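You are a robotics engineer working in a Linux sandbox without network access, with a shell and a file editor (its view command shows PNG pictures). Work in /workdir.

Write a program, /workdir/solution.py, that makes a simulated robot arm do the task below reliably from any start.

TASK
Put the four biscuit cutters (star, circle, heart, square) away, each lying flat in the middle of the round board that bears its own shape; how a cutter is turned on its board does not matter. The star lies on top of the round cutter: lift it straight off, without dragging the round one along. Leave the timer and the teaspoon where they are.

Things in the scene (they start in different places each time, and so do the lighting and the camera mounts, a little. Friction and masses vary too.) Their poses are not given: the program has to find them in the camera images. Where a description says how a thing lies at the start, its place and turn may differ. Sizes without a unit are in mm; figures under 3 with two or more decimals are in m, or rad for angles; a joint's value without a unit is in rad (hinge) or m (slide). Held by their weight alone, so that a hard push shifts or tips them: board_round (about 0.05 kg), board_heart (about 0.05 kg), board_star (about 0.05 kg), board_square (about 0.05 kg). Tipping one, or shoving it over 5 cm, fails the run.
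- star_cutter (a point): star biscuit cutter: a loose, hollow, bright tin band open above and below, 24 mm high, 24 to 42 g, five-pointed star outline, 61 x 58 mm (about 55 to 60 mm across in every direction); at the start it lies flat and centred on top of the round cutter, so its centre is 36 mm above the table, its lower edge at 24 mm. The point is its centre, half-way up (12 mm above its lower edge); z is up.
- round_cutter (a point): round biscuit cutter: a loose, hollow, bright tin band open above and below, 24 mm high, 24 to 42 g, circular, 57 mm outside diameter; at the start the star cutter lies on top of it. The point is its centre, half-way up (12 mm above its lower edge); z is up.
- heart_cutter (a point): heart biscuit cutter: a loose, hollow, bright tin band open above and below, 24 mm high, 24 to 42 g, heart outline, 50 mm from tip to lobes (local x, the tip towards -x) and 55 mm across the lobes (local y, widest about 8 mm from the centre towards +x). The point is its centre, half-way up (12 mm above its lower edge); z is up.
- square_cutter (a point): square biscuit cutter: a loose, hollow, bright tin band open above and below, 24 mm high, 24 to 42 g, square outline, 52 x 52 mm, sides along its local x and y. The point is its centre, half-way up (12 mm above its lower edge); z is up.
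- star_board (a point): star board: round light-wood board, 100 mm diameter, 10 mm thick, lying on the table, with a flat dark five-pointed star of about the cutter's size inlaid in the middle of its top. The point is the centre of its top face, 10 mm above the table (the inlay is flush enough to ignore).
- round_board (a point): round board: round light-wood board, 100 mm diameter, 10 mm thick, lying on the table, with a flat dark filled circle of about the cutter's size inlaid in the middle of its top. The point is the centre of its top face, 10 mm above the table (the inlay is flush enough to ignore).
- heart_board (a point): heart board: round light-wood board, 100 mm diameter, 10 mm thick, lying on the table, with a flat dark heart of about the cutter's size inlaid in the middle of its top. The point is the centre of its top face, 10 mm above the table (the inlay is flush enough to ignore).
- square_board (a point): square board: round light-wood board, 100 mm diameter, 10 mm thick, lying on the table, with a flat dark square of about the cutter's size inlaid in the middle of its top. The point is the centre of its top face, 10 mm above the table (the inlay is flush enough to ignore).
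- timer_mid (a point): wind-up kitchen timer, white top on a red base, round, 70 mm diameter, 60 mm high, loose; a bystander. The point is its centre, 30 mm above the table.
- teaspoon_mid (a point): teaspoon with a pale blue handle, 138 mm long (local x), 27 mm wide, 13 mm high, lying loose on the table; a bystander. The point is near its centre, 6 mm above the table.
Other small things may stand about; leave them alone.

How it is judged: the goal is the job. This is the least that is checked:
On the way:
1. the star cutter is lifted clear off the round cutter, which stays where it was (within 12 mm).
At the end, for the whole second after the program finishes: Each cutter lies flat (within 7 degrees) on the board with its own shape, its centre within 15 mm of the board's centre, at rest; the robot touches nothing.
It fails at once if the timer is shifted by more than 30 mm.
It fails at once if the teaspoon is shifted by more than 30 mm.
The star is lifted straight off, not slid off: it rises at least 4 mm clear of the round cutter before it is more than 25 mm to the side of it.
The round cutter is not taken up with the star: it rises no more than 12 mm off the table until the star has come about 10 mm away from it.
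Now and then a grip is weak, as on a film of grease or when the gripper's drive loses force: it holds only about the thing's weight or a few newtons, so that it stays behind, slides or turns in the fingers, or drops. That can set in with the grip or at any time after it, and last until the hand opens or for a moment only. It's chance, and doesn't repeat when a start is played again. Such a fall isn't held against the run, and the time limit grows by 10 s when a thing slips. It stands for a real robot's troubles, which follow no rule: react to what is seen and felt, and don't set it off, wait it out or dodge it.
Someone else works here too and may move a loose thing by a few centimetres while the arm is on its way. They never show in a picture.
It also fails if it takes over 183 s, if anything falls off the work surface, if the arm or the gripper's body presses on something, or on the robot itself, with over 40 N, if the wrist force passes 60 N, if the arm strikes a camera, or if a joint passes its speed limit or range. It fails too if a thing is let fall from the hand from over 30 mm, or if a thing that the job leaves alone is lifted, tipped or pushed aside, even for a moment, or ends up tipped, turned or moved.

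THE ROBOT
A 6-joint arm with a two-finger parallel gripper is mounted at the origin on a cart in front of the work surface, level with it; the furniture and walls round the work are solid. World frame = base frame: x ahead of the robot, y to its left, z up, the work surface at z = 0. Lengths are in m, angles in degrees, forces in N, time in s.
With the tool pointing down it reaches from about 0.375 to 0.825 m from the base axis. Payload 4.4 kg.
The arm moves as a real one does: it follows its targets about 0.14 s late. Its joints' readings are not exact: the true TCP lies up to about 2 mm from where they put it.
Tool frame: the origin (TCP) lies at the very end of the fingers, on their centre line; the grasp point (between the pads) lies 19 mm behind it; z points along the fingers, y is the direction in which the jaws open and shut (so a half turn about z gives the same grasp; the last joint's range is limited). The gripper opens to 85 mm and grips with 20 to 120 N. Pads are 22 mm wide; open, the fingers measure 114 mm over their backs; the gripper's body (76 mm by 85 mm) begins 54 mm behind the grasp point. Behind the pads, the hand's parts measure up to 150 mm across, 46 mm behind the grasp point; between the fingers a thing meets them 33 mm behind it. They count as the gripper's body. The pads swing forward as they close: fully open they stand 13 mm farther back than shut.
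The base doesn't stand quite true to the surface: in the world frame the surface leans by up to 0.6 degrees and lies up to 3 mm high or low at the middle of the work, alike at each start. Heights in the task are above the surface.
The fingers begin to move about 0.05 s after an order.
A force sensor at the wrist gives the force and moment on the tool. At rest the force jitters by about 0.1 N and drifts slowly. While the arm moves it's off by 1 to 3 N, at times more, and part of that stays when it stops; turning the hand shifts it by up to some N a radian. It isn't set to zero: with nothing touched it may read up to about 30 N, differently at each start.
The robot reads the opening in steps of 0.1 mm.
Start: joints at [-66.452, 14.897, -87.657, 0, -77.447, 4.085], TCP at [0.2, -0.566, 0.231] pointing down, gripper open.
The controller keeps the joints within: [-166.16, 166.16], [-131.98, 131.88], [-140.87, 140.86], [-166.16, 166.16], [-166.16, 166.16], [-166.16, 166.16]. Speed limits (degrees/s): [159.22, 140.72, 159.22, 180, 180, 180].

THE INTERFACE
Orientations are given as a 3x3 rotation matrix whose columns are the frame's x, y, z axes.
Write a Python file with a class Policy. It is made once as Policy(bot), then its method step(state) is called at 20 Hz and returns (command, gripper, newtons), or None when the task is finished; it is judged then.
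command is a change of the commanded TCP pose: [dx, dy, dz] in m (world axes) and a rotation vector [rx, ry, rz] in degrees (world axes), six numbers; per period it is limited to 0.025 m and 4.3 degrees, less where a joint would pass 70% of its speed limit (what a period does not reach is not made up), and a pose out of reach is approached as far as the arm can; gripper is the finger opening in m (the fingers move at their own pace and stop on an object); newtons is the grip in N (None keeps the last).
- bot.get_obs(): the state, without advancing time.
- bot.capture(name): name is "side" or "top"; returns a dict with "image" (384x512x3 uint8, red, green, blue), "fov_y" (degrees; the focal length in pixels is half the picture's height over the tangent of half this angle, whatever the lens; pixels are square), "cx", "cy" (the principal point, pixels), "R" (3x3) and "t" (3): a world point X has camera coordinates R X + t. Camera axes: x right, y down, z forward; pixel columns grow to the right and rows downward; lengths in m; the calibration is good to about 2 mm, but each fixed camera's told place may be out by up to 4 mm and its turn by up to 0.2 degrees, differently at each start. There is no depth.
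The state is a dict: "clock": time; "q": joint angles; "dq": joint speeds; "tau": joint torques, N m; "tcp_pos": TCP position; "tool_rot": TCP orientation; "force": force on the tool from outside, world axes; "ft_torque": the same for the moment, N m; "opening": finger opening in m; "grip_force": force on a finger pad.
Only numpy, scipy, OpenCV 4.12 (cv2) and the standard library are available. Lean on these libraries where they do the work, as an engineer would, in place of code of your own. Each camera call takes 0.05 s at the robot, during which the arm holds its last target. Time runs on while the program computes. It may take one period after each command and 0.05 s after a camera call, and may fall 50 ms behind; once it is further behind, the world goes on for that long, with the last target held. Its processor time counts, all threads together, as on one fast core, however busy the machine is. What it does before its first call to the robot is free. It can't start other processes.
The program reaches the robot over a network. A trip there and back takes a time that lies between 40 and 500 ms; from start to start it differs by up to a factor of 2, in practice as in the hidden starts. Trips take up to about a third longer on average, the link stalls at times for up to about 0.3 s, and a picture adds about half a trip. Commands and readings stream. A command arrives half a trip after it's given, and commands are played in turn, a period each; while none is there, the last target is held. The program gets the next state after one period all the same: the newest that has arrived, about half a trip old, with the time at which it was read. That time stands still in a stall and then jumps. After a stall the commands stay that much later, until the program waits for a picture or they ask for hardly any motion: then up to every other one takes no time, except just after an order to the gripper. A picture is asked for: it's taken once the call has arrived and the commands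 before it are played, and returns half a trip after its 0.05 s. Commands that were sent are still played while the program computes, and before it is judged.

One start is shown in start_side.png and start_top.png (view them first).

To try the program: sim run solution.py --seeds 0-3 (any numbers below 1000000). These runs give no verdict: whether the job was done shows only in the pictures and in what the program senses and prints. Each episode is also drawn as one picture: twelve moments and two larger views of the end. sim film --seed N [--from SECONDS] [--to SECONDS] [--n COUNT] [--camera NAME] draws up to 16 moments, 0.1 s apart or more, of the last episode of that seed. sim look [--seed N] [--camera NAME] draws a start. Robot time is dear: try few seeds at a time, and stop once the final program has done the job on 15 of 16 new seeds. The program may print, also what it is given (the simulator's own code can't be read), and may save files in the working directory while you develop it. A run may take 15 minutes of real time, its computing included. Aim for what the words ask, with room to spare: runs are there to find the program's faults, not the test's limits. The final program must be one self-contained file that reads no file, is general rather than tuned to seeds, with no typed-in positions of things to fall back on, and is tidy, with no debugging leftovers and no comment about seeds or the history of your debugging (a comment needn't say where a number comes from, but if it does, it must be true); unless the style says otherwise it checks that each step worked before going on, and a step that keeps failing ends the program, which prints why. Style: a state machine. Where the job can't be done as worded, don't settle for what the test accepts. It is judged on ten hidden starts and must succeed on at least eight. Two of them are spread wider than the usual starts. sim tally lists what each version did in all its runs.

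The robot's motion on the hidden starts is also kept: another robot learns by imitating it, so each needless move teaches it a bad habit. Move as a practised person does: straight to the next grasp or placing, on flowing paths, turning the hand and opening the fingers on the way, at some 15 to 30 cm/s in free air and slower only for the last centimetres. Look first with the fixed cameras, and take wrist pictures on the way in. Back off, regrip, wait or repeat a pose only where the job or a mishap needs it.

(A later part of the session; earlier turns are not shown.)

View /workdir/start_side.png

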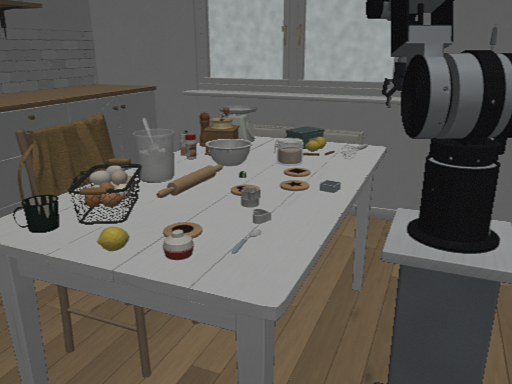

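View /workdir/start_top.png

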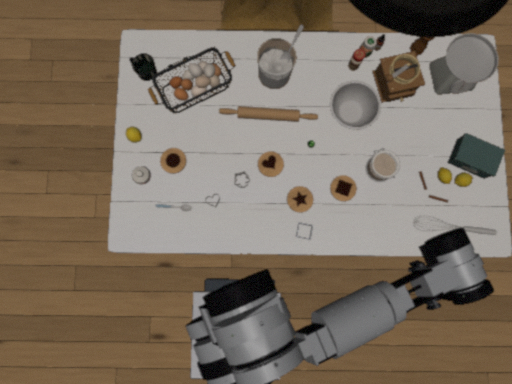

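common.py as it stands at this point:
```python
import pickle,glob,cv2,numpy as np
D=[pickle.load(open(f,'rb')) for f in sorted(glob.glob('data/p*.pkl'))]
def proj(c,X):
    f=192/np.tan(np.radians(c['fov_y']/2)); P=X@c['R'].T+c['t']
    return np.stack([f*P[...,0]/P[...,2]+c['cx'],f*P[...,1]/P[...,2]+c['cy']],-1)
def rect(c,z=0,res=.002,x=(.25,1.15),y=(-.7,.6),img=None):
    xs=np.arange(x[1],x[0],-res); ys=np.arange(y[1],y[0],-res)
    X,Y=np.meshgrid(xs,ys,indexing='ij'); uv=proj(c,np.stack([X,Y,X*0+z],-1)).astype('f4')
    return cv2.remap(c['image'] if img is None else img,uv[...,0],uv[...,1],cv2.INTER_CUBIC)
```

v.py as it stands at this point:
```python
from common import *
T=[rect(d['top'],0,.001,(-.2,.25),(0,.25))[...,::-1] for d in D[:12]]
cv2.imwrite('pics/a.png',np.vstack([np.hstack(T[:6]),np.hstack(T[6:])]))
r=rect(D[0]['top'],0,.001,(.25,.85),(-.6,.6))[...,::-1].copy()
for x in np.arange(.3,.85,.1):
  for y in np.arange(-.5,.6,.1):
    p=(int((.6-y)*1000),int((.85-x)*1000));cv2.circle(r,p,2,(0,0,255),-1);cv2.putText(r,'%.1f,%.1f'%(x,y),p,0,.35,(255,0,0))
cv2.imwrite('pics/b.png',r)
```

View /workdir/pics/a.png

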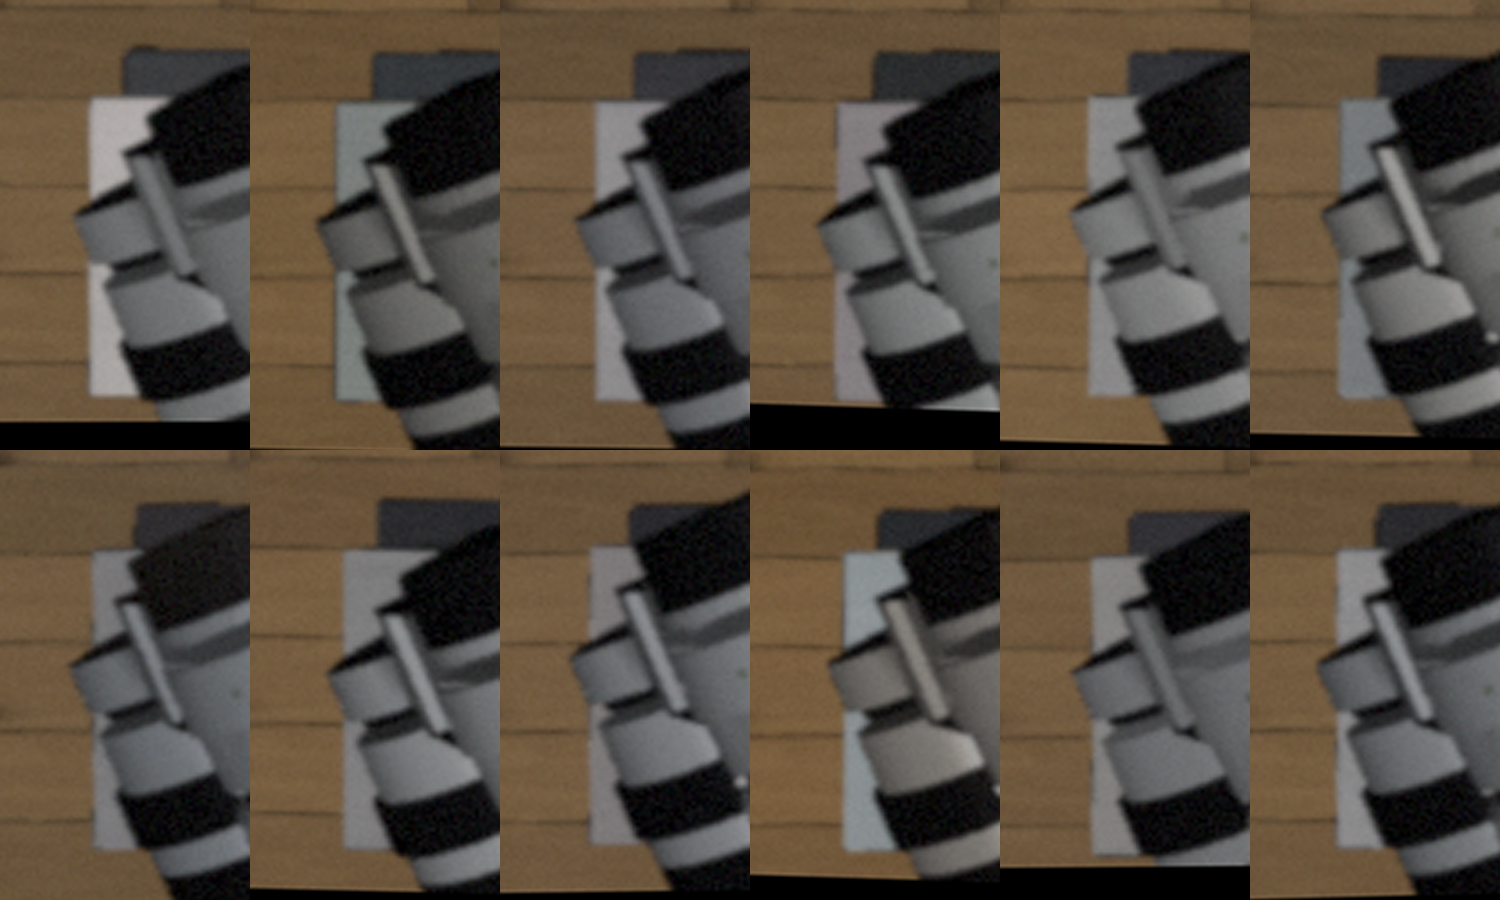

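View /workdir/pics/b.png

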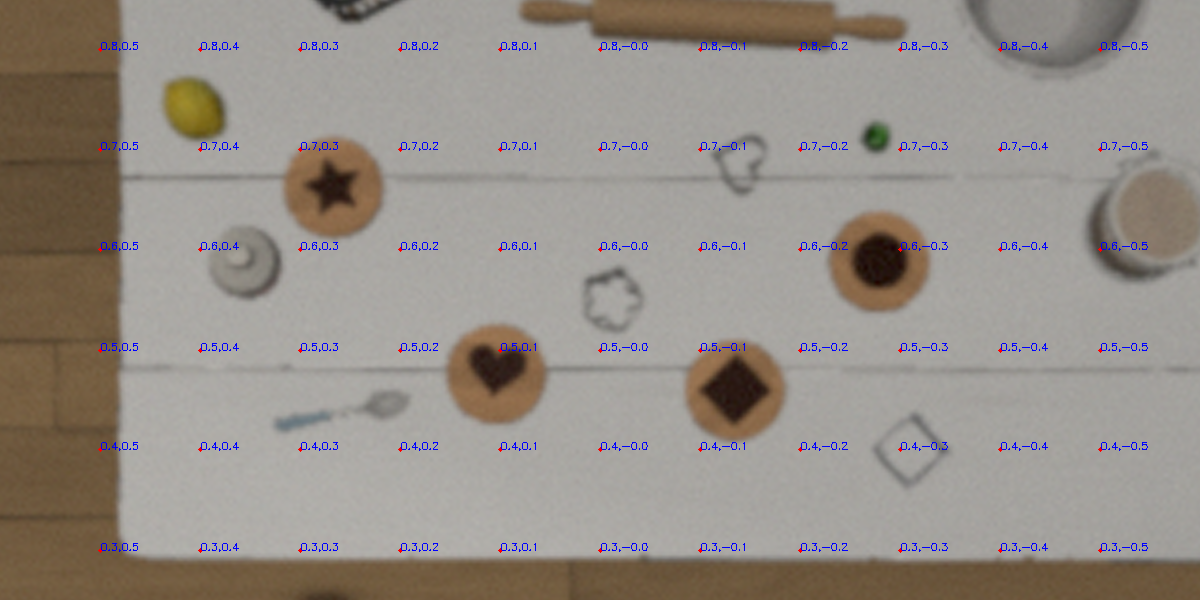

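```bash
cd /workdir; cat > touch.py <<'E'
import numpy as np, pickle
class Policy:
    def __init__(s,bot):
        s.bot=bot; s.g=s.run(); s.log=[]; s.pics=[]; s.op=.085
    def step(s,st):
        s.st=st
        if not s.log: s.p=st['tcp_pos'].copy(); s.yaw=np.degrees(np.arctan2(st['tool_rot'][1,0],st['tool_rot'][0,0]))
        s.log.append((st,s.p.copy(),s.yaw))
        try: d=next(s.g)
        except StopIteration:
            pickle.dump((s.log,s.pics),open('data/touch.pkl','wb')); return None
        s.p+=d[:3]; s.yaw+=d[5]
        return list(d),s.op,20
    def mv(s,p,yaw=None,v=.25):
        d=np.r_[np.array(p)-s.p,0,0,0 if yaw is None else yaw-s.yaw]
        n=int(max(np.linalg.norm(d[:3])/v*1.5,abs(d[5])/50,.3)*20)
        u=np.linspace(0,1,n+1);u=u*u*(3-2*u)
        for k in np.diff(u): yield d*k
    def wait(s,n):
        for _ in range(n): yield np.zeros(6)
    def pic(s): s.pics.append((s.st,s.bot.capture('top'),s.bot.capture('side')))
    def run(s):
        s.pic()
        for x,y,op,yaw in [(.46,-.43,.055,-90),(.59,-.14,.055,0),(.70,.07,.055,0),(.40,0,.055,0),(.40,0,.085,0),(.40,0,0.0,0),(.35,.38,.055,0)]:
            s.op=op
            if np.hypot(x-s.p[0],y-s.p[1])>.01:
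                yield from s.mv([*s.p[:2],max(.1,s.p[2])])
                yield from s.mv([x,y,.1],yaw); yield from s.wait(4); s.pic()
            else:
                yield from s.mv([x,y,.025]); yield from s.wait(15)
            yield from s.mv([x,y,.007 if op<.08 else -.003],v=.12); yield from s.wait(8)
            f0=s.st['force'][2]; tr=[]
            while s.st['force'][2]-f0<4 and s.p[2]>-.025:
                tr.append((round(s.st['tcp_pos'][2]*1e3,2),round(s.st['force'][2]-f0,1)))
                yield np.array([0,0,-.00025,0,0,0])
            yield from s.wait(6)
            print(x,y,op,np.array(tr[-4:]).tolist(),'cmd',np.round(s.p*1e3,1),'meas',np.round(s.st['tcp_pos']*1e3,2),round(s.st['force'][2]-f0,1),s.st['opening'],np.round(s.st['q']))
            yield from s.mv([x,y,.02],v=.1)
        yield from s.mv([x,y,.1]); s.pic()
E
sim run touch.py --seeds 0; python3 - <<'E'
from common import *
log,pics=pickle.load(open('data/touch.pkl','rb'))
cv2.imwrite('pics/a.png',np.vstack([np.hstack([p[k]['image'][:300,::,::-1] for p in pics[i:i+3]]) for i in (1,4) for k in (1,2)]))
E
```

View /workdir/pics/a.png

```text
seed 0: stopped at 30.41 s: the force at the wrist passed 60 N (30.41 s)
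  peaks (forces smoothed over 0.04 s; joint_speed as a share of its limit): {'wrist_N': 60.94, 'joint_speed': 0.29}
  printed:
    0.46 -0.43 0.055 [[-1.69, -0.1], [-1.92, 0.0], [-2.11, 0.1], [-2.37, 0.1]] cmd [ 460.  -430.    -4.2] meas [ 460.16 -429.85   -2.57] 24.4 0.055022 [-39.  34. -92.   0. -55.  51.]
    0.59 -0.14 0.055 [[-2.86, 0.2], [-3.1, 0.5], [-3.35, -0.2], [-3.59, -0.0]] cmd [ 590.  -140.    -5.5] meas [ 589.98 -140.23   -3.94] 21.9 0.055022 [ -9.  31. -96.  -0. -53.  -9.]
    0.7 0.07 0.055 [[-4.1, 0.5], [-4.3, 0.3], [-4.56, 0.4], [-4.8, 0.5]] cmd [700.   70.   -6.7] meas [700.06  69.74  -5.03] 18.0 0.055022 [  9.  43. -77.   0. -60.   9.]
seed 0 drawn, picture: /workdir/pics/film_17_0.png
1 run
Traceback (most recent call last):
  File "<stdin>", line 2, in <module>
FileNotFoundError: [Errno 2] No such file or directory: 'data/touch.pkl'
```

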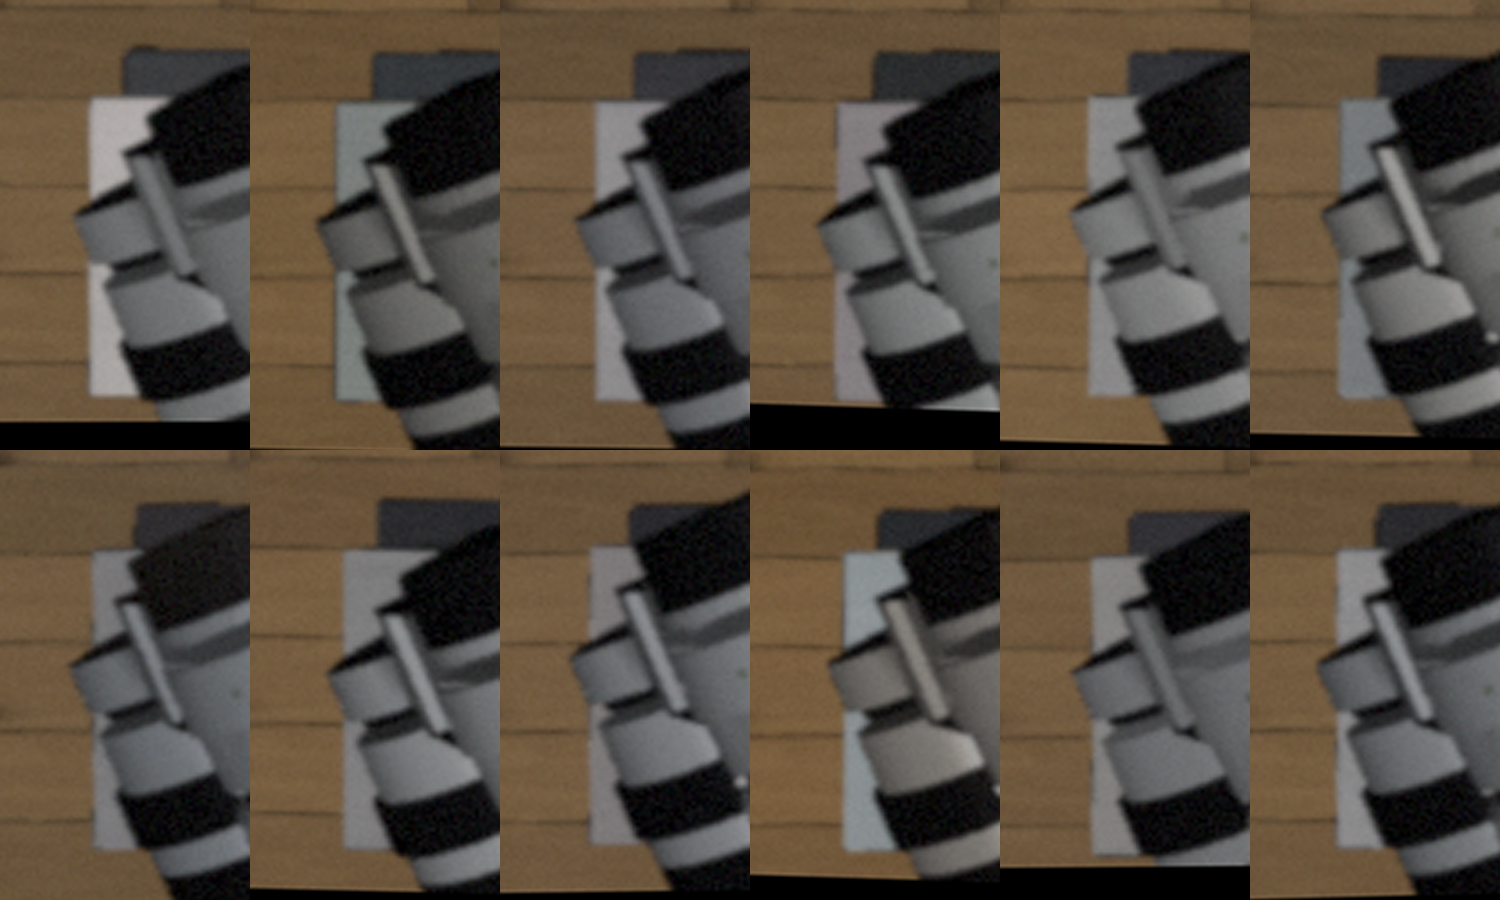

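View /workdir/pics/film_17_0.png

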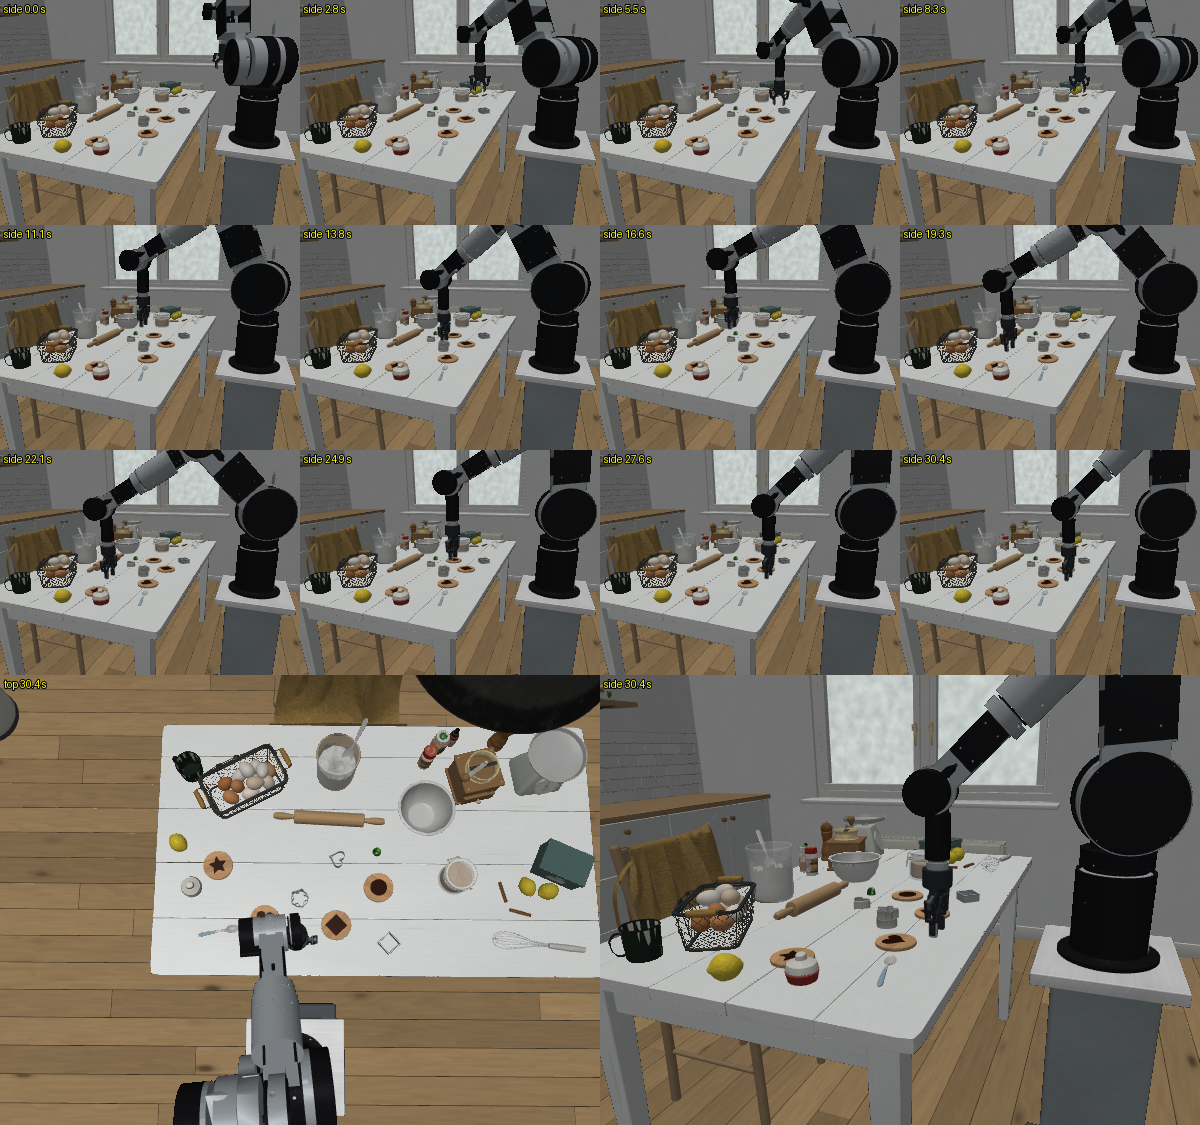

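```bash
cd /workdir; python3 - <<'E'
s=open('touch.py').read()
import re
s=re.sub(r"in \[\(\.46.*\]:","in [(.40,-.35,.055,-90),(.40,0,.055,0),(.40,0,.085,0),(.66,.28,.055,0),(.70,-.28,.055,-90)]:",s)
s=s.replace(".007 if op<.08 else -.003",".0005 if op<.08 else -.007").replace("-.00025","-.0001").replace("f0<4","f0<2")
open('touch.py','w').write(s)
E
sim run touch.py --seeds 4; python3 - <<'E'
from common import *
log,pics=pickle.load(open('data/touch.pkl','rb'))
cv2.imwrite('pics/a.png',np.vstack([np.hstack([p[k]['image'][:300,::,::-1] for p in pics[i:i+3]]) for i in (0,3) for k in (1,2)]))
E
```

View /workdir/pics/a.png

```text
seed 4: stopped at 11.58 s: the force at the wrist passed 60 N (11.58 s)
  peaks (forces smoothed over 0.04 s; joint_speed as a share of its limit): {'wrist_N': 73.27, 'joint_speed': 0.22}
  printed:
    0.4 -0.35 0.055 [[-2.29, 0.4], [-2.37, 0.4], [-2.44, 0.4], [-2.56, 0.8]] cmd [ 400.  -350.    -3.6] meas [ 400.15 -349.91   -2.74] 16.1 0.055022 [ -37.   21. -109.    0.  -50.   53.]
seed 4 drawn, picture: /workdir/pics/film_18_4.png
1 run
Traceback (most recent call last):
  File "<stdin>", line 2, in <module>
FileNotFoundError: [Errno 2] No such file or directory: 'data/touch.pkl'
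```

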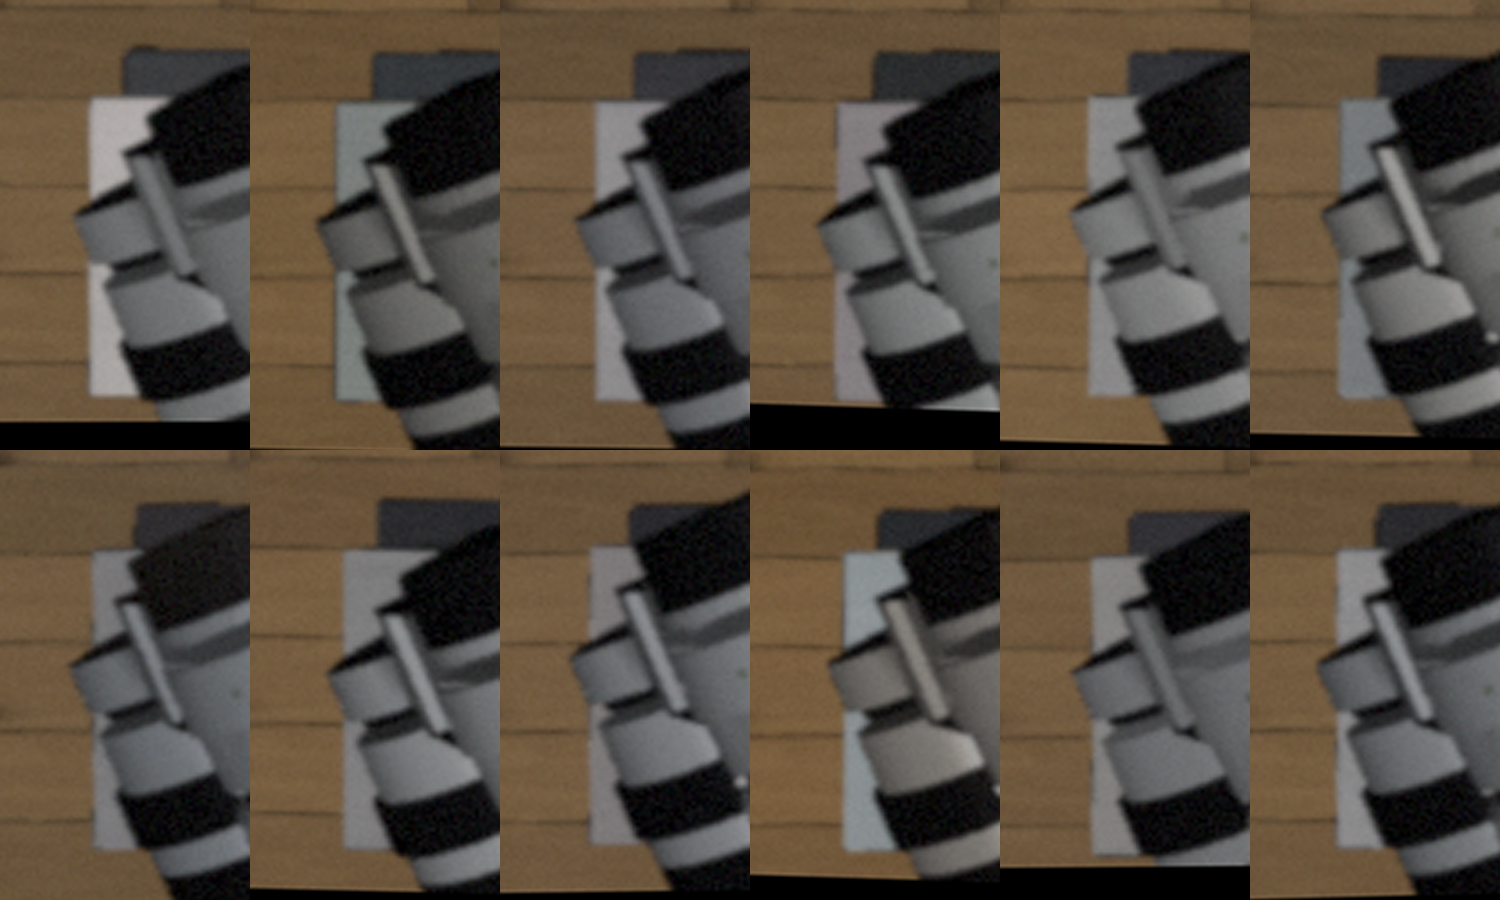

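```bash
cd /workdir; sim film --seed 4 --from 9 --to 11.6 --n 9
```

```text
picture: /workdir/pics/part_0_4.png
```

View /workdir/pics/part_0_4.png

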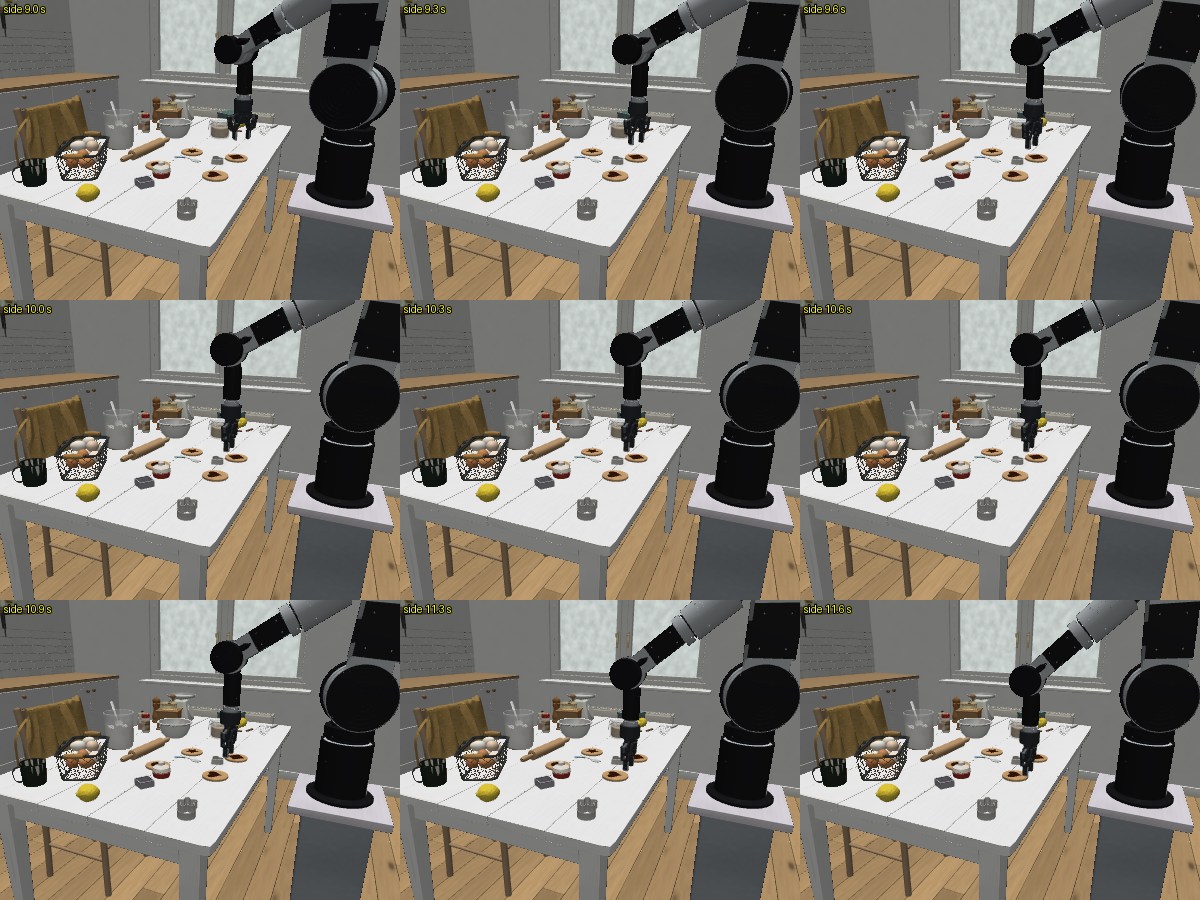

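```bash
cd /workdir; python3 - <<'E'
from common import *
r=rect(D[3]['top'],0,.001,(.25,.85),(-.6,.6))[...,::-1].copy()
for x,y in [(.70,-.28),(.73,.25),(.47,.27)]:
    cv2.circle(r,(int((.6-y)*1000),int((.85-x)*1000)),58,(0,0,255),1)
cv2.imwrite('pics/b.png',r)
E
```

View /workdir/pics/b.png

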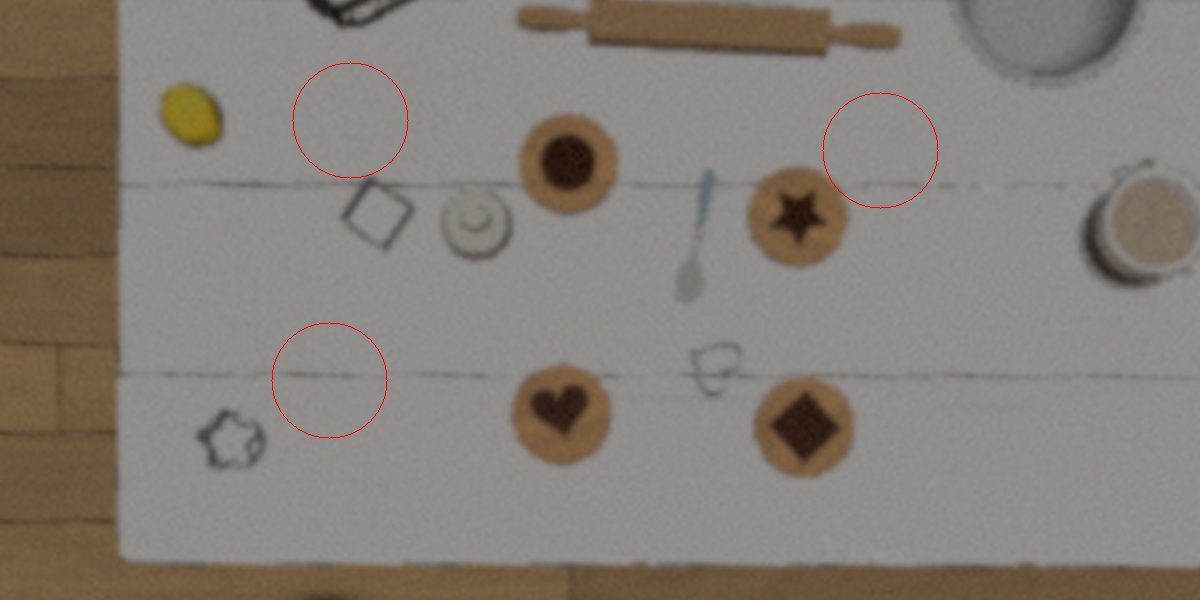

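```bash
cd /workdir; python3 - <<'E'
s=open('touch.py').read()
import re
s=re.sub(r"in \[\(\.40.*\]:","in [(.70,-.30,.055,-90),(.74,.25,.055,0),(.40,.24,.055,0),(.40,.24,.085,0)]:",s)
open('touch.py','w').write(s)
E
sim run touch.py --seeds 4; python3 - <<'E'
from common import *
log,pics=pickle.load(open('data/touch.pkl','rb'))
cv2.imwrite('pics/a.png',np.vstack([np.hstack([p[k]['image'][:330,::,::-1] for p in pics[1:4]]) for k in (1,2)]))
for st,p,y in log[:70:3]: print(round(st['clock'],2),np.round((p-st['tcp_pos'])*1e3,1),np.round(st['force'],1),st['opening'])
E
```

View /workdir/pics/a.png

```text
seed 4: ran (36.63 s)
  peaks (forces smoothed over 0.04 s; joint_speed as a share of its limit): {'wrist_N': 21.21, 'joint_speed': 0.29}
  printed:
    0.7 -0.3 0.055 [[-3.3, 0.6], [-3.27, 0.5], [-3.28, 0.7], [-3.25, 0.8]] cmd [ 700.  -300.    -4.4] meas [ 699.88 -299.77   -3.42] 21.1 0.055022 [-20.  52. -63.   0. -65.  70.]
    0.74 0.25 0.055 [[-4.91, 0.1], [-5.0, 0.3], [-5.33, 0.1], [-5.68, 0.3]] cmd [740.  250.   -6.5] meas [739.81 249.15  -6.01] 15.1 0.055022 [ 22.  55. -58.  -0. -67.  22.]
    0.4 0.24 0.055 [[-4.94, -0.2], [-5.03, -0.2], [-5.11, 0.0], [-5.21, -0.0]] cmd [400. 240.  -6.] meas [399.57 239.35  -5.4 ] 13.3 0.055022 [  36.   14. -119.   -0.  -47.   36.]
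    0.4 0.24 0.085 [[-13.85, 0.5], [-13.98, 0.5], [-14.02, 0.1], [-14.12, 0.3]] cmd [400.  240.  -14.8] meas [399.42 239.11 -14.35] 14.6 0.085034 [  36.   15. -119.    0.  -46.   36.]
seed 4 drawn, picture: /workdir/pics/film_19_4.png
1 run
0.0 [0. 0. 0.] [-6.7 -0.7 -2. ] 0.0854
0.43 [-0. -0. -0.] [-6.8 -0.7 -2.1] 0.083082
0.58 [ 0. -0.  0.] [-6.4 -0.9 -1.9] 0.062708
0.73 [ 2.8  1.4 -0.7] [-6.8 -0.7 -1.6] 0.055022
0.88 [10.5  5.6 -2.8] [-6.7 -0.3 -2.2] 0.055022
1.03 [17.1  9.9 -5.6] [-6.7 -0.3 -1.5] 0.055022
1.18 [22.  12.3 -5.4] [-6.5 -0.2 -1.7] 0.055022
1.33 [26.9 14.1 -6.8] [-6.1 -0.6 -1.5] 0.055022
1.48 [31.2 16.9 -9.4] [-6.2 -0.8 -3.6] 0.055022
1.63 [ 35.   19.2 -11.6] [-7.1 -0.9 -1.8] 0.055022
1.78 [ 38.   21.4 -15.6] [-5.9 -0.8 -2.1] 0.055022
1.93 [ 40.3  23.  -18. ] [-5.7 -1.8 -1.5] 0.055022
2.08 [ 43.5  22.3 -16.2] [-6.  -0.6 -1.2] 0.055022
2.23 [ 47.6  19.9 -12.5] [-6.5  0.1 -2.4] 0.055022
2.38 [ 48.3  20.3 -12.8] [-6.  -1.  -2.5] 0.055022
2.53 [ 48.1  20.6 -13.2] [-7.5 -0.4 -1.8] 0.055022
2.68 [ 47.5  20.1 -12.9] [-6.9  0.  -0.9] 0.055022
2.83 [ 46.2  19.4 -12.4] [-5.5 -0.3 -2. ] 0.055022
2.98 [ 44.   18.3 -11.9] [-6.8  0.6 -2.3] 0.055022
3.13 [ 40.3  17.3 -11. ] [-6.7  1.  -1.1] 0.055022
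3.28 [ 35.   16.3 -10. ] [-5.7  0.  -1.4] 0.055022
3.43 [30.3 14.1 -8.7] [-5.  -0.9 -2.1] 0.055022
3.58 [25.2 11.5 -7.3] [-5.9  0.3 -1.3] 0.055022
3.73 [19.5  8.4 -5.7] [-5.5 -0.3 -1.3] 0.055022
```

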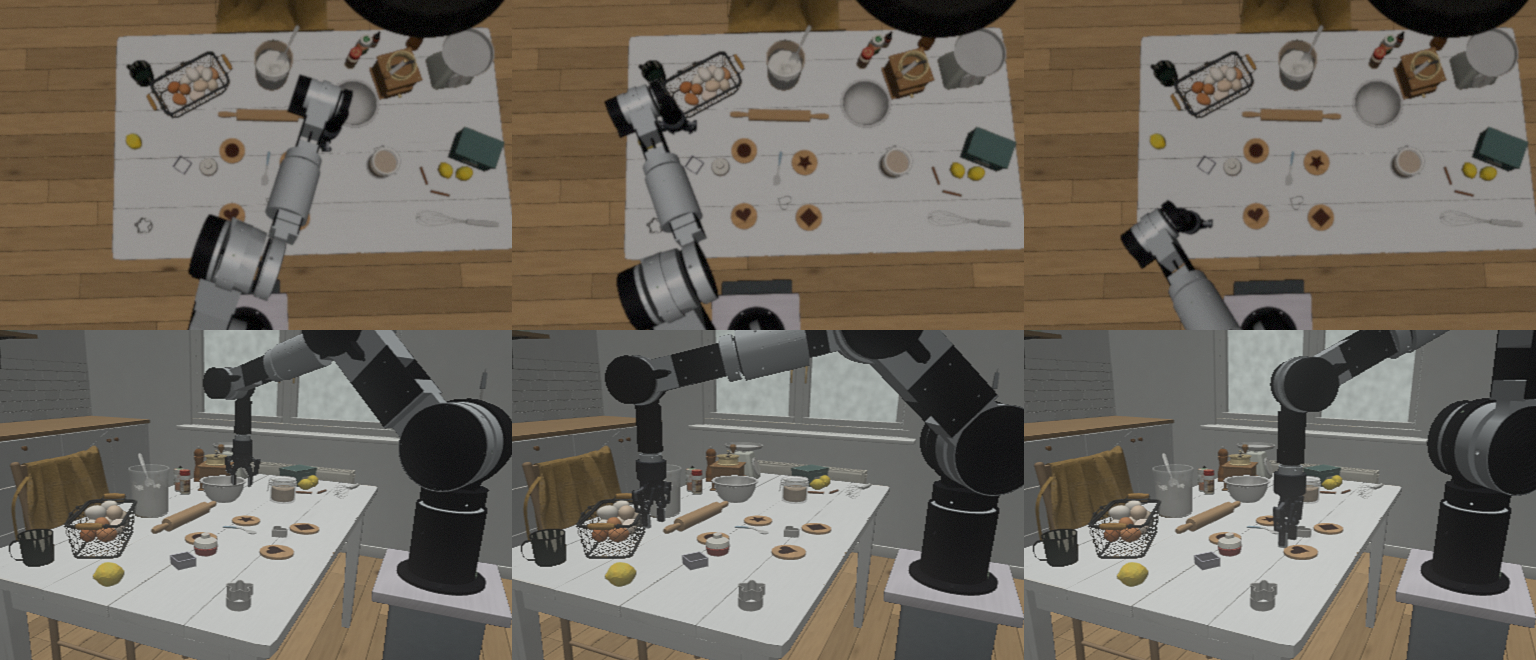

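```bash
cd /workdir; cat > pv.py <<'E'
from common import *
from scipy.optimize import least_squares
import time
def resample(P,n=80):
    P=np.vstack([P,P[:1]]); s=np.r_[0,np.cumsum(np.linalg.norm(np.diff(P,axis=0),axis=1))]
    u=(np.arange(n)+.5)/n*s[-1]; return np.c_[np.interp(u,s,P[:,0]),np.interp(u,s,P[:,1])]
def star(R=.0315,r=.019):
    a=np.arange(10)*np.pi/5; return np.c_[np.cos(a),np.sin(a)]*np.where(np.arange(10)%2,r,R)[:,None]
t=np.linspace(0,2*np.pi,60,endpoint=False)
H=np.c_[13*np.cos(t)-5*np.cos(2*t)-2*np.cos(3*t)-np.cos(4*t),16*np.sin(t)**3]; H[:,0]+=2.54; H*=.0017
O=dict(star=star(),round=.028*np.c_[np.cos(t),np.sin(t)],heart=H,square=.0255*np.array([[1,1],[-1,1],[-1,-1],[1,-1.]]))
def rot(a): return np.array([[np.cos(a),-np.sin(a)],[np.sin(a),np.cos(a)]])
res=.002;X=(.27,.85);Y=(-.62,.6)
xs=np.arange(X[1],X[0],-res); ys=np.arange(Y[1],Y[0],-res)
def ridge(c):
    g=cv2.GaussianBlur(rect(c,0,res,X,Y).astype('f4').mean(2),(0,0),.8)
    bg=cv2.morphologyEx(g,cv2.MORPH_CLOSE,np.ones((1,41),'u1'))
    return (bg-g)/bg
def splat(P,w,xs,ys,s=.003):
    return (np.exp(-.5*((xs[:,None]-P[:,0])/s)**2)*w)@np.exp(-.5*((ys[:,None]-P[:,1])/s)**2).T
def basis(parts,pose,eye,xs,ys):
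    B=[]
    for o,z0 in parts:
        P=resample(o)@rot(pose[2]).T; T=np.roll(P,1,0)-np.roll(P,-1,0); N=T[:,::-1]*[1,-1]; N/=np.linalg.norm(N,axis=1)[:,None]
        P=P+pose[:2]; v=(P-eye[:2])/eye[2]; f=(N*v).sum(1); N=N*-np.sign(f)[:,None]
        Q=np.vstack([P+v*(z0+h) for h in(.004,.012,.02)])
        B+=[splat(P+v*(z0+.024),1,xs,ys)]+[splat(Q,np.tile(w,3),xs,ys) for w in (abs(f),abs(f)*N[:,0],abs(f)*N[:,1])]
    return np.array([b.ravel() for b in B]+[np.ones(B[0].size)]).T
def fit(parts,pose,eye,M):
    i=abs(xs-pose[0])<.05;j=abs(ys-pose[1])<.05; m=M[np.ix_(i,j)].ravel()
    w=(np.hypot(xs[i][:,None]-pose[0],ys[j]-pose[1])<.045).ravel()
    def r(p):
        B=basis(parts,p*[1e-3,1e-3,.03],eye,xs[i],ys[j])[w]; r.c=np.linalg.lstsq(B,m[w],rcond=None)[0]; return B@r.c-m[w]
    s=least_squares(r,np.array(pose)/[1e-3,1e-3,.03],diff_step=None,method='lm',xtol=1e-4,ftol=1e-3)
    return s.x*[1e-3,1e-3,.03],1-s.fun.var()/m[w].var(),r.c
PARTS=dict(stack=[(O['round'],0),(O['star'],.024)],heart=[(O['heart'],0)],square=[(O['square'],0)])
k=np.arange(20,-21,-1)*res
TP={n:[(a,sum(splat(resample(o)@rot(a).T,1,k,k) for o,_ in PARTS[n]).astype('f4')) for a in np.radians(np.arange(0,s,12))] for n,s in dict(stack=72,heart=360,square=90).items()}
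if __name__=='__main__':
  out=[];poses=[]
  for d in D:
    c=d['top'];M=ridge(c);eye=-c['R'].T@c['t'];pp={}
    for n in PARTS:
        S=np.array([cv2.matchTemplate(M,T,cv2.TM_CCOEFF_NORMED) for a,T in TP[n]])
        q,i,j=np.unravel_index(S.argmax(),S.shape); S2=S.max(0);S2[max(i-15,0):i+15,max(j-15,0):j+15]=0
        p,sc,co=fit(PARTS[n],[xs[i+20],ys[j+20],TP[n][q][0]],eye,M);pp[n]=p
        print(n,round(S.max(),2),round(S2.max(),2),np.round(p,3),round(sc,2),np.round(co*100,1))
    poses.append(pp)
  pickle.dump(poses,open('data/xposes.pkl','wb'))
  im=[]
  for n,z in (('stack',.036),('heart',.012),('square',.012)):
    A=0
    for d,pp in zip(D,poses):
        g=np.arange(-.045,.045,.0002);G=np.stack(np.meshgrid(g,g),-1)@rot(pp[n][2]).T+pp[n][:2]
        uv=proj(d['top'],np.dstack([G,G[...,0]*0+z])).astype('f4');a=cv2.remap(d['top']['image'].astype('f4').mean(2),uv[...,0],uv[...,1],cv2.INTER_CUBIC);A=A+a/np.median(a)
    A=cv2.cvtColor(cv2.normalize(A,None,0,255,cv2.NORM_MINMAX).astype('u1'),cv2.COLOR_GRAY2BGR)
    cv2.polylines(A,[((PARTS[n][-1][0]+.045)/.0002).astype('i4')],True,(0,0,255));im.append(A)
  cv2.imwrite('pics/a.png',np.hstack(im))
E
OMP_NUM_THREADS=1 python3 pv.py
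```

View /workdir/pics/a.png

```text
stack 0.85 0.69 [ 0.546 -0.011  0.953] 0.89 [ 1.9  2.5 -7.6 -1.6 -0.9 27.8 11.3 -2.2  1.4]
heart 0.92 0.63 [ 0.685 -0.135  4.41 ] 0.93 [ 2.5  6.  -3.9  0.8  1.5]
square 0.86 0.62 [ 0.399 -0.307  0.729] 0.93 [  1.   28.7   1.5 -15.6   1.4]
stack 0.86 0.65 [ 0.657 -0.236  0.057] 0.86 [ 1.6 16.   4.7 -2.2  1.  14.9  2.2 -2.3  1.9]
heart 0.91 0.63 [0.572 0.394 4.031] 0.97 [ 1.6  5.7 -5.9 -7.1  1.2]
square 0.88 0.62 [ 0.512 -0.117  1.311] 0.95 [ 3.6  7.5 -6.5  4.6  1.6]
stack 0.83 0.64 [ 0.67  -0.26   1.093] 0.9 [  3.   -4.9 -13.7   9.6   1.8  14.6   3.2  -3.9   2.4]
heart 0.89 0.64 [0.668 0.221 5.123] 0.93 [ 0.8 12.1 -1.  -1.   1.5]
square 0.81 0.61 [ 0.536 -0.321  0.733] 0.95 [  4.3  -6.  -11.6  17.2   1.5]
stack 0.84 0.7 [0.407 0.362 0.098] 0.92 [  3.3 -12.3  -4.6 -19.3   1.2  18.    2.3   3.9   1.7]
heart 0.87 0.63 [ 0.484 -0.11   4.198] 0.8 [  2.3  -5.9 -12.6   7.2   1.5]
square 0.87 0.6 [0.634 0.221 0.975] 0.94 [ 0.7 27.6 10.3  4.7  2. ]
stack 0.85 0.68 [ 0.505 -0.265  1.002] 0.85 [  0.3  24.5   9.5 -12.5   0.5  15.    2.1  -3.2   1.3]
heart 0.85 0.63 [0.528 0.077 4.028] 0.91 [ 1.   7.4 -6.  -6.9  1. ]
square 0.91 0.65 [0.537 0.214 1.358] 0.95 [ 1.7 23.8  6.9  3.4  1.6]
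stack 0.84 0.7 [ 0.56  -0.107  0.832] 0.91 [  2.   -5.1 -14.2   5.4   0.3  27.   13.2  -1.7   1.7]
heart 0.87 0.62 [0.367 0.222 5.313] 0.91 [ 1.6 13.9  7.   2.1  1.2]
square 0.87 0.59 [ 0.66  -0.085  0.959] 0.95 [  1.9   7.9 -12.9  -1.7   2. ]
stack 0.86 0.65 [ 0.54  -0.028  0.794] 0.87 [-0.5 27.3 16.2 -0.  -0.8 22.8 10.9 -2.2  1.3]
heart 0.91 0.64 [ 0.44  -0.265  5.448] 0.93 [ 1.2  9.1 -0.6  0.   1.2]
square 0.78 0.63 [ 0.673 -0.253  1.028] 0.95 [ 2.5  5.5 -6.   6.1  1.9]
stack 0.87 0.67 [0.634 0.04  1.117] 0.9 [  2.9  -6.3 -13.9  -2.3   0.   24.6  13.    3.5   1.9]
heart 0.87 0.64 [0.516 0.27  0.465] 0.93 [ 1.9  6.4 -2.3 -5.2  1.3]
square 0.89 0.63 [ 0.421 -0.134  0.273] 0.93 [  0.4  38.2  14.5 -12.7   1.6]
stack 0.82 0.67 [0.562 0.22  1.13 ] 0.88 [ 1.4  7.3 -3.4 -1.2  2.6  5.9 -2.  -3.8  2.1]
heart 0.83 0.63 [ 0.648 -0.287  3.519] 0.93 [ 0.8 11.5 -3.  -2.1  1.5]
square 0.87 0.62 [0.441 0.21  1.226] 0.94 [ 0.7 27.5  9.4  5.6  1.6]
stack 0.84 0.66 [ 0.506 -0.353 -0.202] 0.89 [ 1.  17.7  1.7 -7.3  1.4 12.4  0.6 -0.9  2.4]
heart 0.9 0.64 [ 0.407 -0.308  5.167] 0.94 [ 1.  10.6 -2.4  1.9  1. ]
square 0.81 0.63 [0.713 0.047 0.517] 0.93 [ 0.9 10.7 -7.8 -0.5  1.9]
stack 0.88 0.64 [ 0.384 -0.344  1.029] 0.87 [ 3.3 -3.  -7.4  6.7  0.5 20.7  0.6 -9.3  1.5]
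heart 0.83 0.62 [ 0.63  -0.127  5.231] 0.91 [  2.1  -1.5 -13.8   2.6   1.2]
square 0.81 0.62 [ 0.508 -0.354  0.972] 0.96 [  1.   29.3   0.2 -18.3   1.7]
stack 0.81 0.72 [ 0.5   -0.12   0.922] 0.87 [  1.2  -1.   -8.1   5.4  -0.4  35.7  18.8 -10.2   1.6]
heart 0.87 0.63 [ 0.672 -0.008  3.251] 0.95 [ 0.6  5.4 -9.9 -0.7  1.1]
square 0.9 0.57 [0.53  0.403 0.109] 0.94 [ 3.   6.8 -4.8 -8.2  1.7]
stack 0.87 0.71 [0.465 0.082 0.234] 0.88 [ 0.8 11.9  1.2  2.  -0.7 35.8 20.7 11.9  1.2]
heart 0.93 0.64 [0.577 0.174 2.477] 0.93 [ 1.7 13.5  3.1  4.8  1.2]
square 0.89 0.62 [ 0.581 -0.216  0.553] 0.94 [ 2.2 14.7  0.7  0.9  1.7]
stack 0.82 0.66 [0.43  0.122 0.231] 0.88 [-2.4 43.3 20.7 19.8  1.7 15.5  6.2  4.6  1.2]
heart 0.88 0.63 [0.601 0.402 5.352] 0.94 [ 0.3 15.2  4.2  2.2  1.4]
square 0.86 0.6 [ 0.621 -0.149  1.453] 0.93 [ 1.8  7.5 -5.3 10.   1.4]
stack 0.88 0.74 [0.513 0.021 0.721] 0.91 [-0.1 34.  22.6  4.4  1.7 10.3 -0.8  0.3  1.4]
heart 0.87 0.64 [0.638 0.305 2.738] 0.92 [ 1.1 14.   1.6  2.3  2. ]
square 0.94 0.65 [ 0.665 -0.089  0.617] 0.93 [ 1.3 19.7  4.4 -0.6  2. ]
stack 0.86 0.64 [ 0.532 -0.109  0.131] 0.9 [ 0.9 10.5  1.4  0.2  0.6 13.2  1.4 -1.9  1.2]
heart 0.91 0.61 [ 0.554 -0.378  3.993] 0.95 [ 1.7  6.1 -3.2  3.8  1.3]
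square 0.82 0.63 [0.541 0.148 0.652] 0.96 [  2.5  -2.  -16.5  -3.5   1.4]
```

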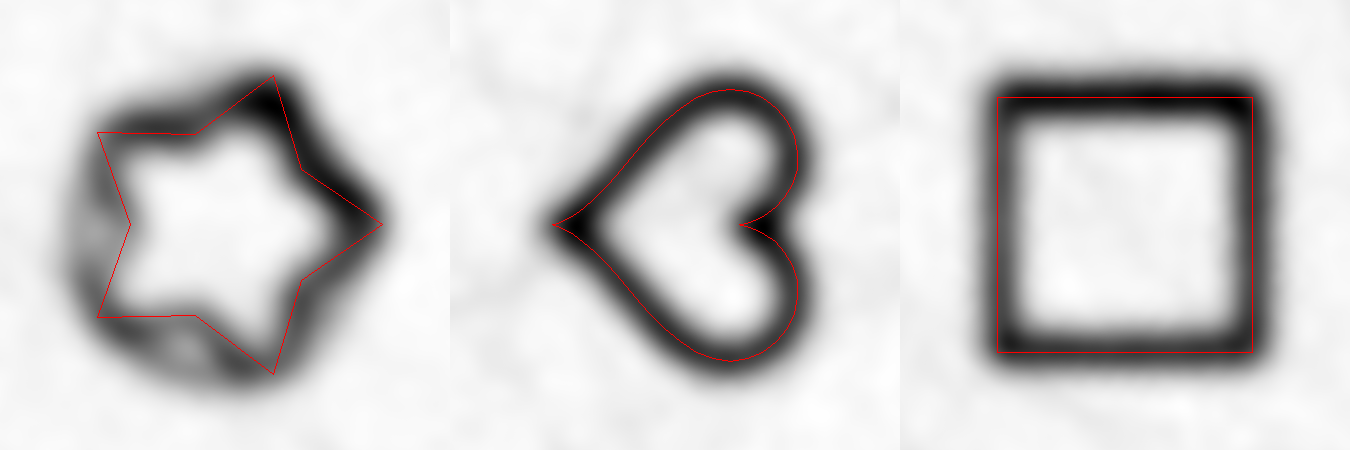

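```bash
cd /workdir; cat > v.py <<'E'
from pv import *
poses=pickle.load(open('data/xposes.pkl','rb'))
Ms=[ridge(d['top']) for d in D]
eyes=[-d['top']['R'].T@d['top']['t'] for d in D]
for R,r in [(.030,.019),(.0315,.016),(.0315,.0175),(.0315,.019),(.0315,.0205),(.033,.0175),(.033,.019)]:
    print(R,r,np.mean([fit([(O['round'],0),(star(R,r),.024)],p['stack'],e,M)[1] for p,e,M in zip(poses,eyes,Ms)]))
for p,e,M in list(zip(poses,eyes,Ms))[:5]:
    print([round(fit([(O['round']+.003*np.array([np.cos(a),np.sin(a)])*(a>=0),0),(star(),.024)],p['stack'],e,M)[1],3) for a in np.arange(-1,5)*2*np.pi/5])
Rs=[rect(d['top']) for d in D]
g=[cv2.cvtColor(r,cv2.COLOR_RGB2GRAY).astype('f4') for r in Rs]
mg=cv2.cvtColor(np.median(Rs,0).astype('u1'),cv2.COLOR_RGB2GRAY).astype('f4')
def edge(prof,u):
    gr=np.gradient(prof); k=gr.argmax(); w=np.clip(gr-.3*gr[k],0,None)*(abs(u-u[k])<.008); return (w*u).sum()/w.sum()
A=[]
for d,a in zip(D,g):
    W=np.eye(2,3,dtype='f4'); cc,W=cv2.findTransformECC(mg,a,W,cv2.MOTION_EUCLIDEAN)
    p=np.array([250,310,1]); e=-((W@p-p[:2])*2)[::-1]
    r=rect(d['top'],0,.001,(-.2,.2),(.1,.2)).astype('f4'); b=r[...,2]-.5*r[...,0]
    ux=.2-np.arange(400)*.001; uy=.2-np.arange(100)*.001
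    y=edge(b[65:100,20:60].mean(0),uy[20:60]); j=int((.2-y)*1000)
    y2=edge(b[300:335,20:60].mean(0),uy[20:60])
    x=edge(b[30:70,j+6:j+26].mean(1),ux[30:70]);x2=edge(b[330:370,j+6:j+26].mean(1)[::-1],ux[330:370][::-1])
    A.append([*e,x*1e3,y*1e3,x2*1e3,y2*1e3]); print(np.round(A[-1],1))
A=np.array(A);print(A.mean(0),A.std(0),(A[:,2:4]-A[:,:2]).mean(0),(A[:,2:4]-A[:,:2]).std(0))
E
OMP_NUM_THREADS=1 python3 v.py
```

```text
0.03 0.019 0.8783421224020513
0.0315 0.016 0.8434857936620588
0.0315 0.0175 0.8711710757798976
0.0315 0.019 0.8856176494148565
0.0315 0.0205 0.8840161339654942
0.033 0.0175 0.8699238064775067
0.033 0.019 0.8781726596980501
[np.float64(0.886), np.float64(0.878), np.float64(0.84), np.float64(0.845), np.float64(0.883), np.float64(0.894)]
[np.float64(0.861), np.float64(0.894), np.float64(0.843), np.float64(0.786), np.float64(0.811), np.float64(0.878)]
[np.float64(0.896), np.float64(0.906), np.float64(0.869), np.float64(0.844), np.float64(0.877), np.float64(0.911)]
[np.float64(0.917), np.float64(0.928), np.float64(0.919), np.float64(0.9), np.float64(0.873), np.float64(0.889)]
[np.float64(0.851), np.float64(0.797), np.float64(0.78), np.float64(0.834), np.float64(0.877), np.float64(0.846)]
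[   3.    -1.3  153.3  161.7 -145.9  161.4]
[  -3.7    4.8  147.9  164.6 -150.9  164.8]
[  -1.2   -4.7  149.6  155.2 -150.4  154.9]
[  -4.7    2.6  148.3  163.5 -150.8  165.9]
[   4.7    1.3  153.8  162.7 -145.8  161.9]
[ 1.000e-01 -9.000e-01  1.513e+02  1.605e+02 -1.485e+02  1.625e+02]
[-1.000e-01 -6.000e-01  1.504e+02  1.583e+02 -1.495e+02  1.569e+02]
[  -1.5   -2.1  150.8  157.3 -149.6  157.2]
[   5.7   -0.2  154.7  160.4 -144.4  160.8]
[  -0.7   -4.3  148.5  157.  -151.4  157.5]
[  -6.9   -2.3  144.4  159.2 -155.   159.4]
[  -0.     3.3  151.8  163.5 -148.2  164. ]
[   0.     2.6  151.4  163.2 -148.8  163. ]
[   9.1    2.5  159.2  161.8 -141.6  161.2]
[  -2.     3.6  147.1  163.2 -152.9  162.7]
[   0.6    2.5  150.3  162.  -149.6  161.4]
[ 1.55592867e-01  4.17670289e-01  1.50795846e+02  1.60885761e+02
 -1.48959209e+02  1.60962121e+02] [3.85941924 2.79721026 3.3446939  2.69718132 3.20934381 2.96635733] [150.64025285 160.46809052] [1.18724765 1.05305332]
```

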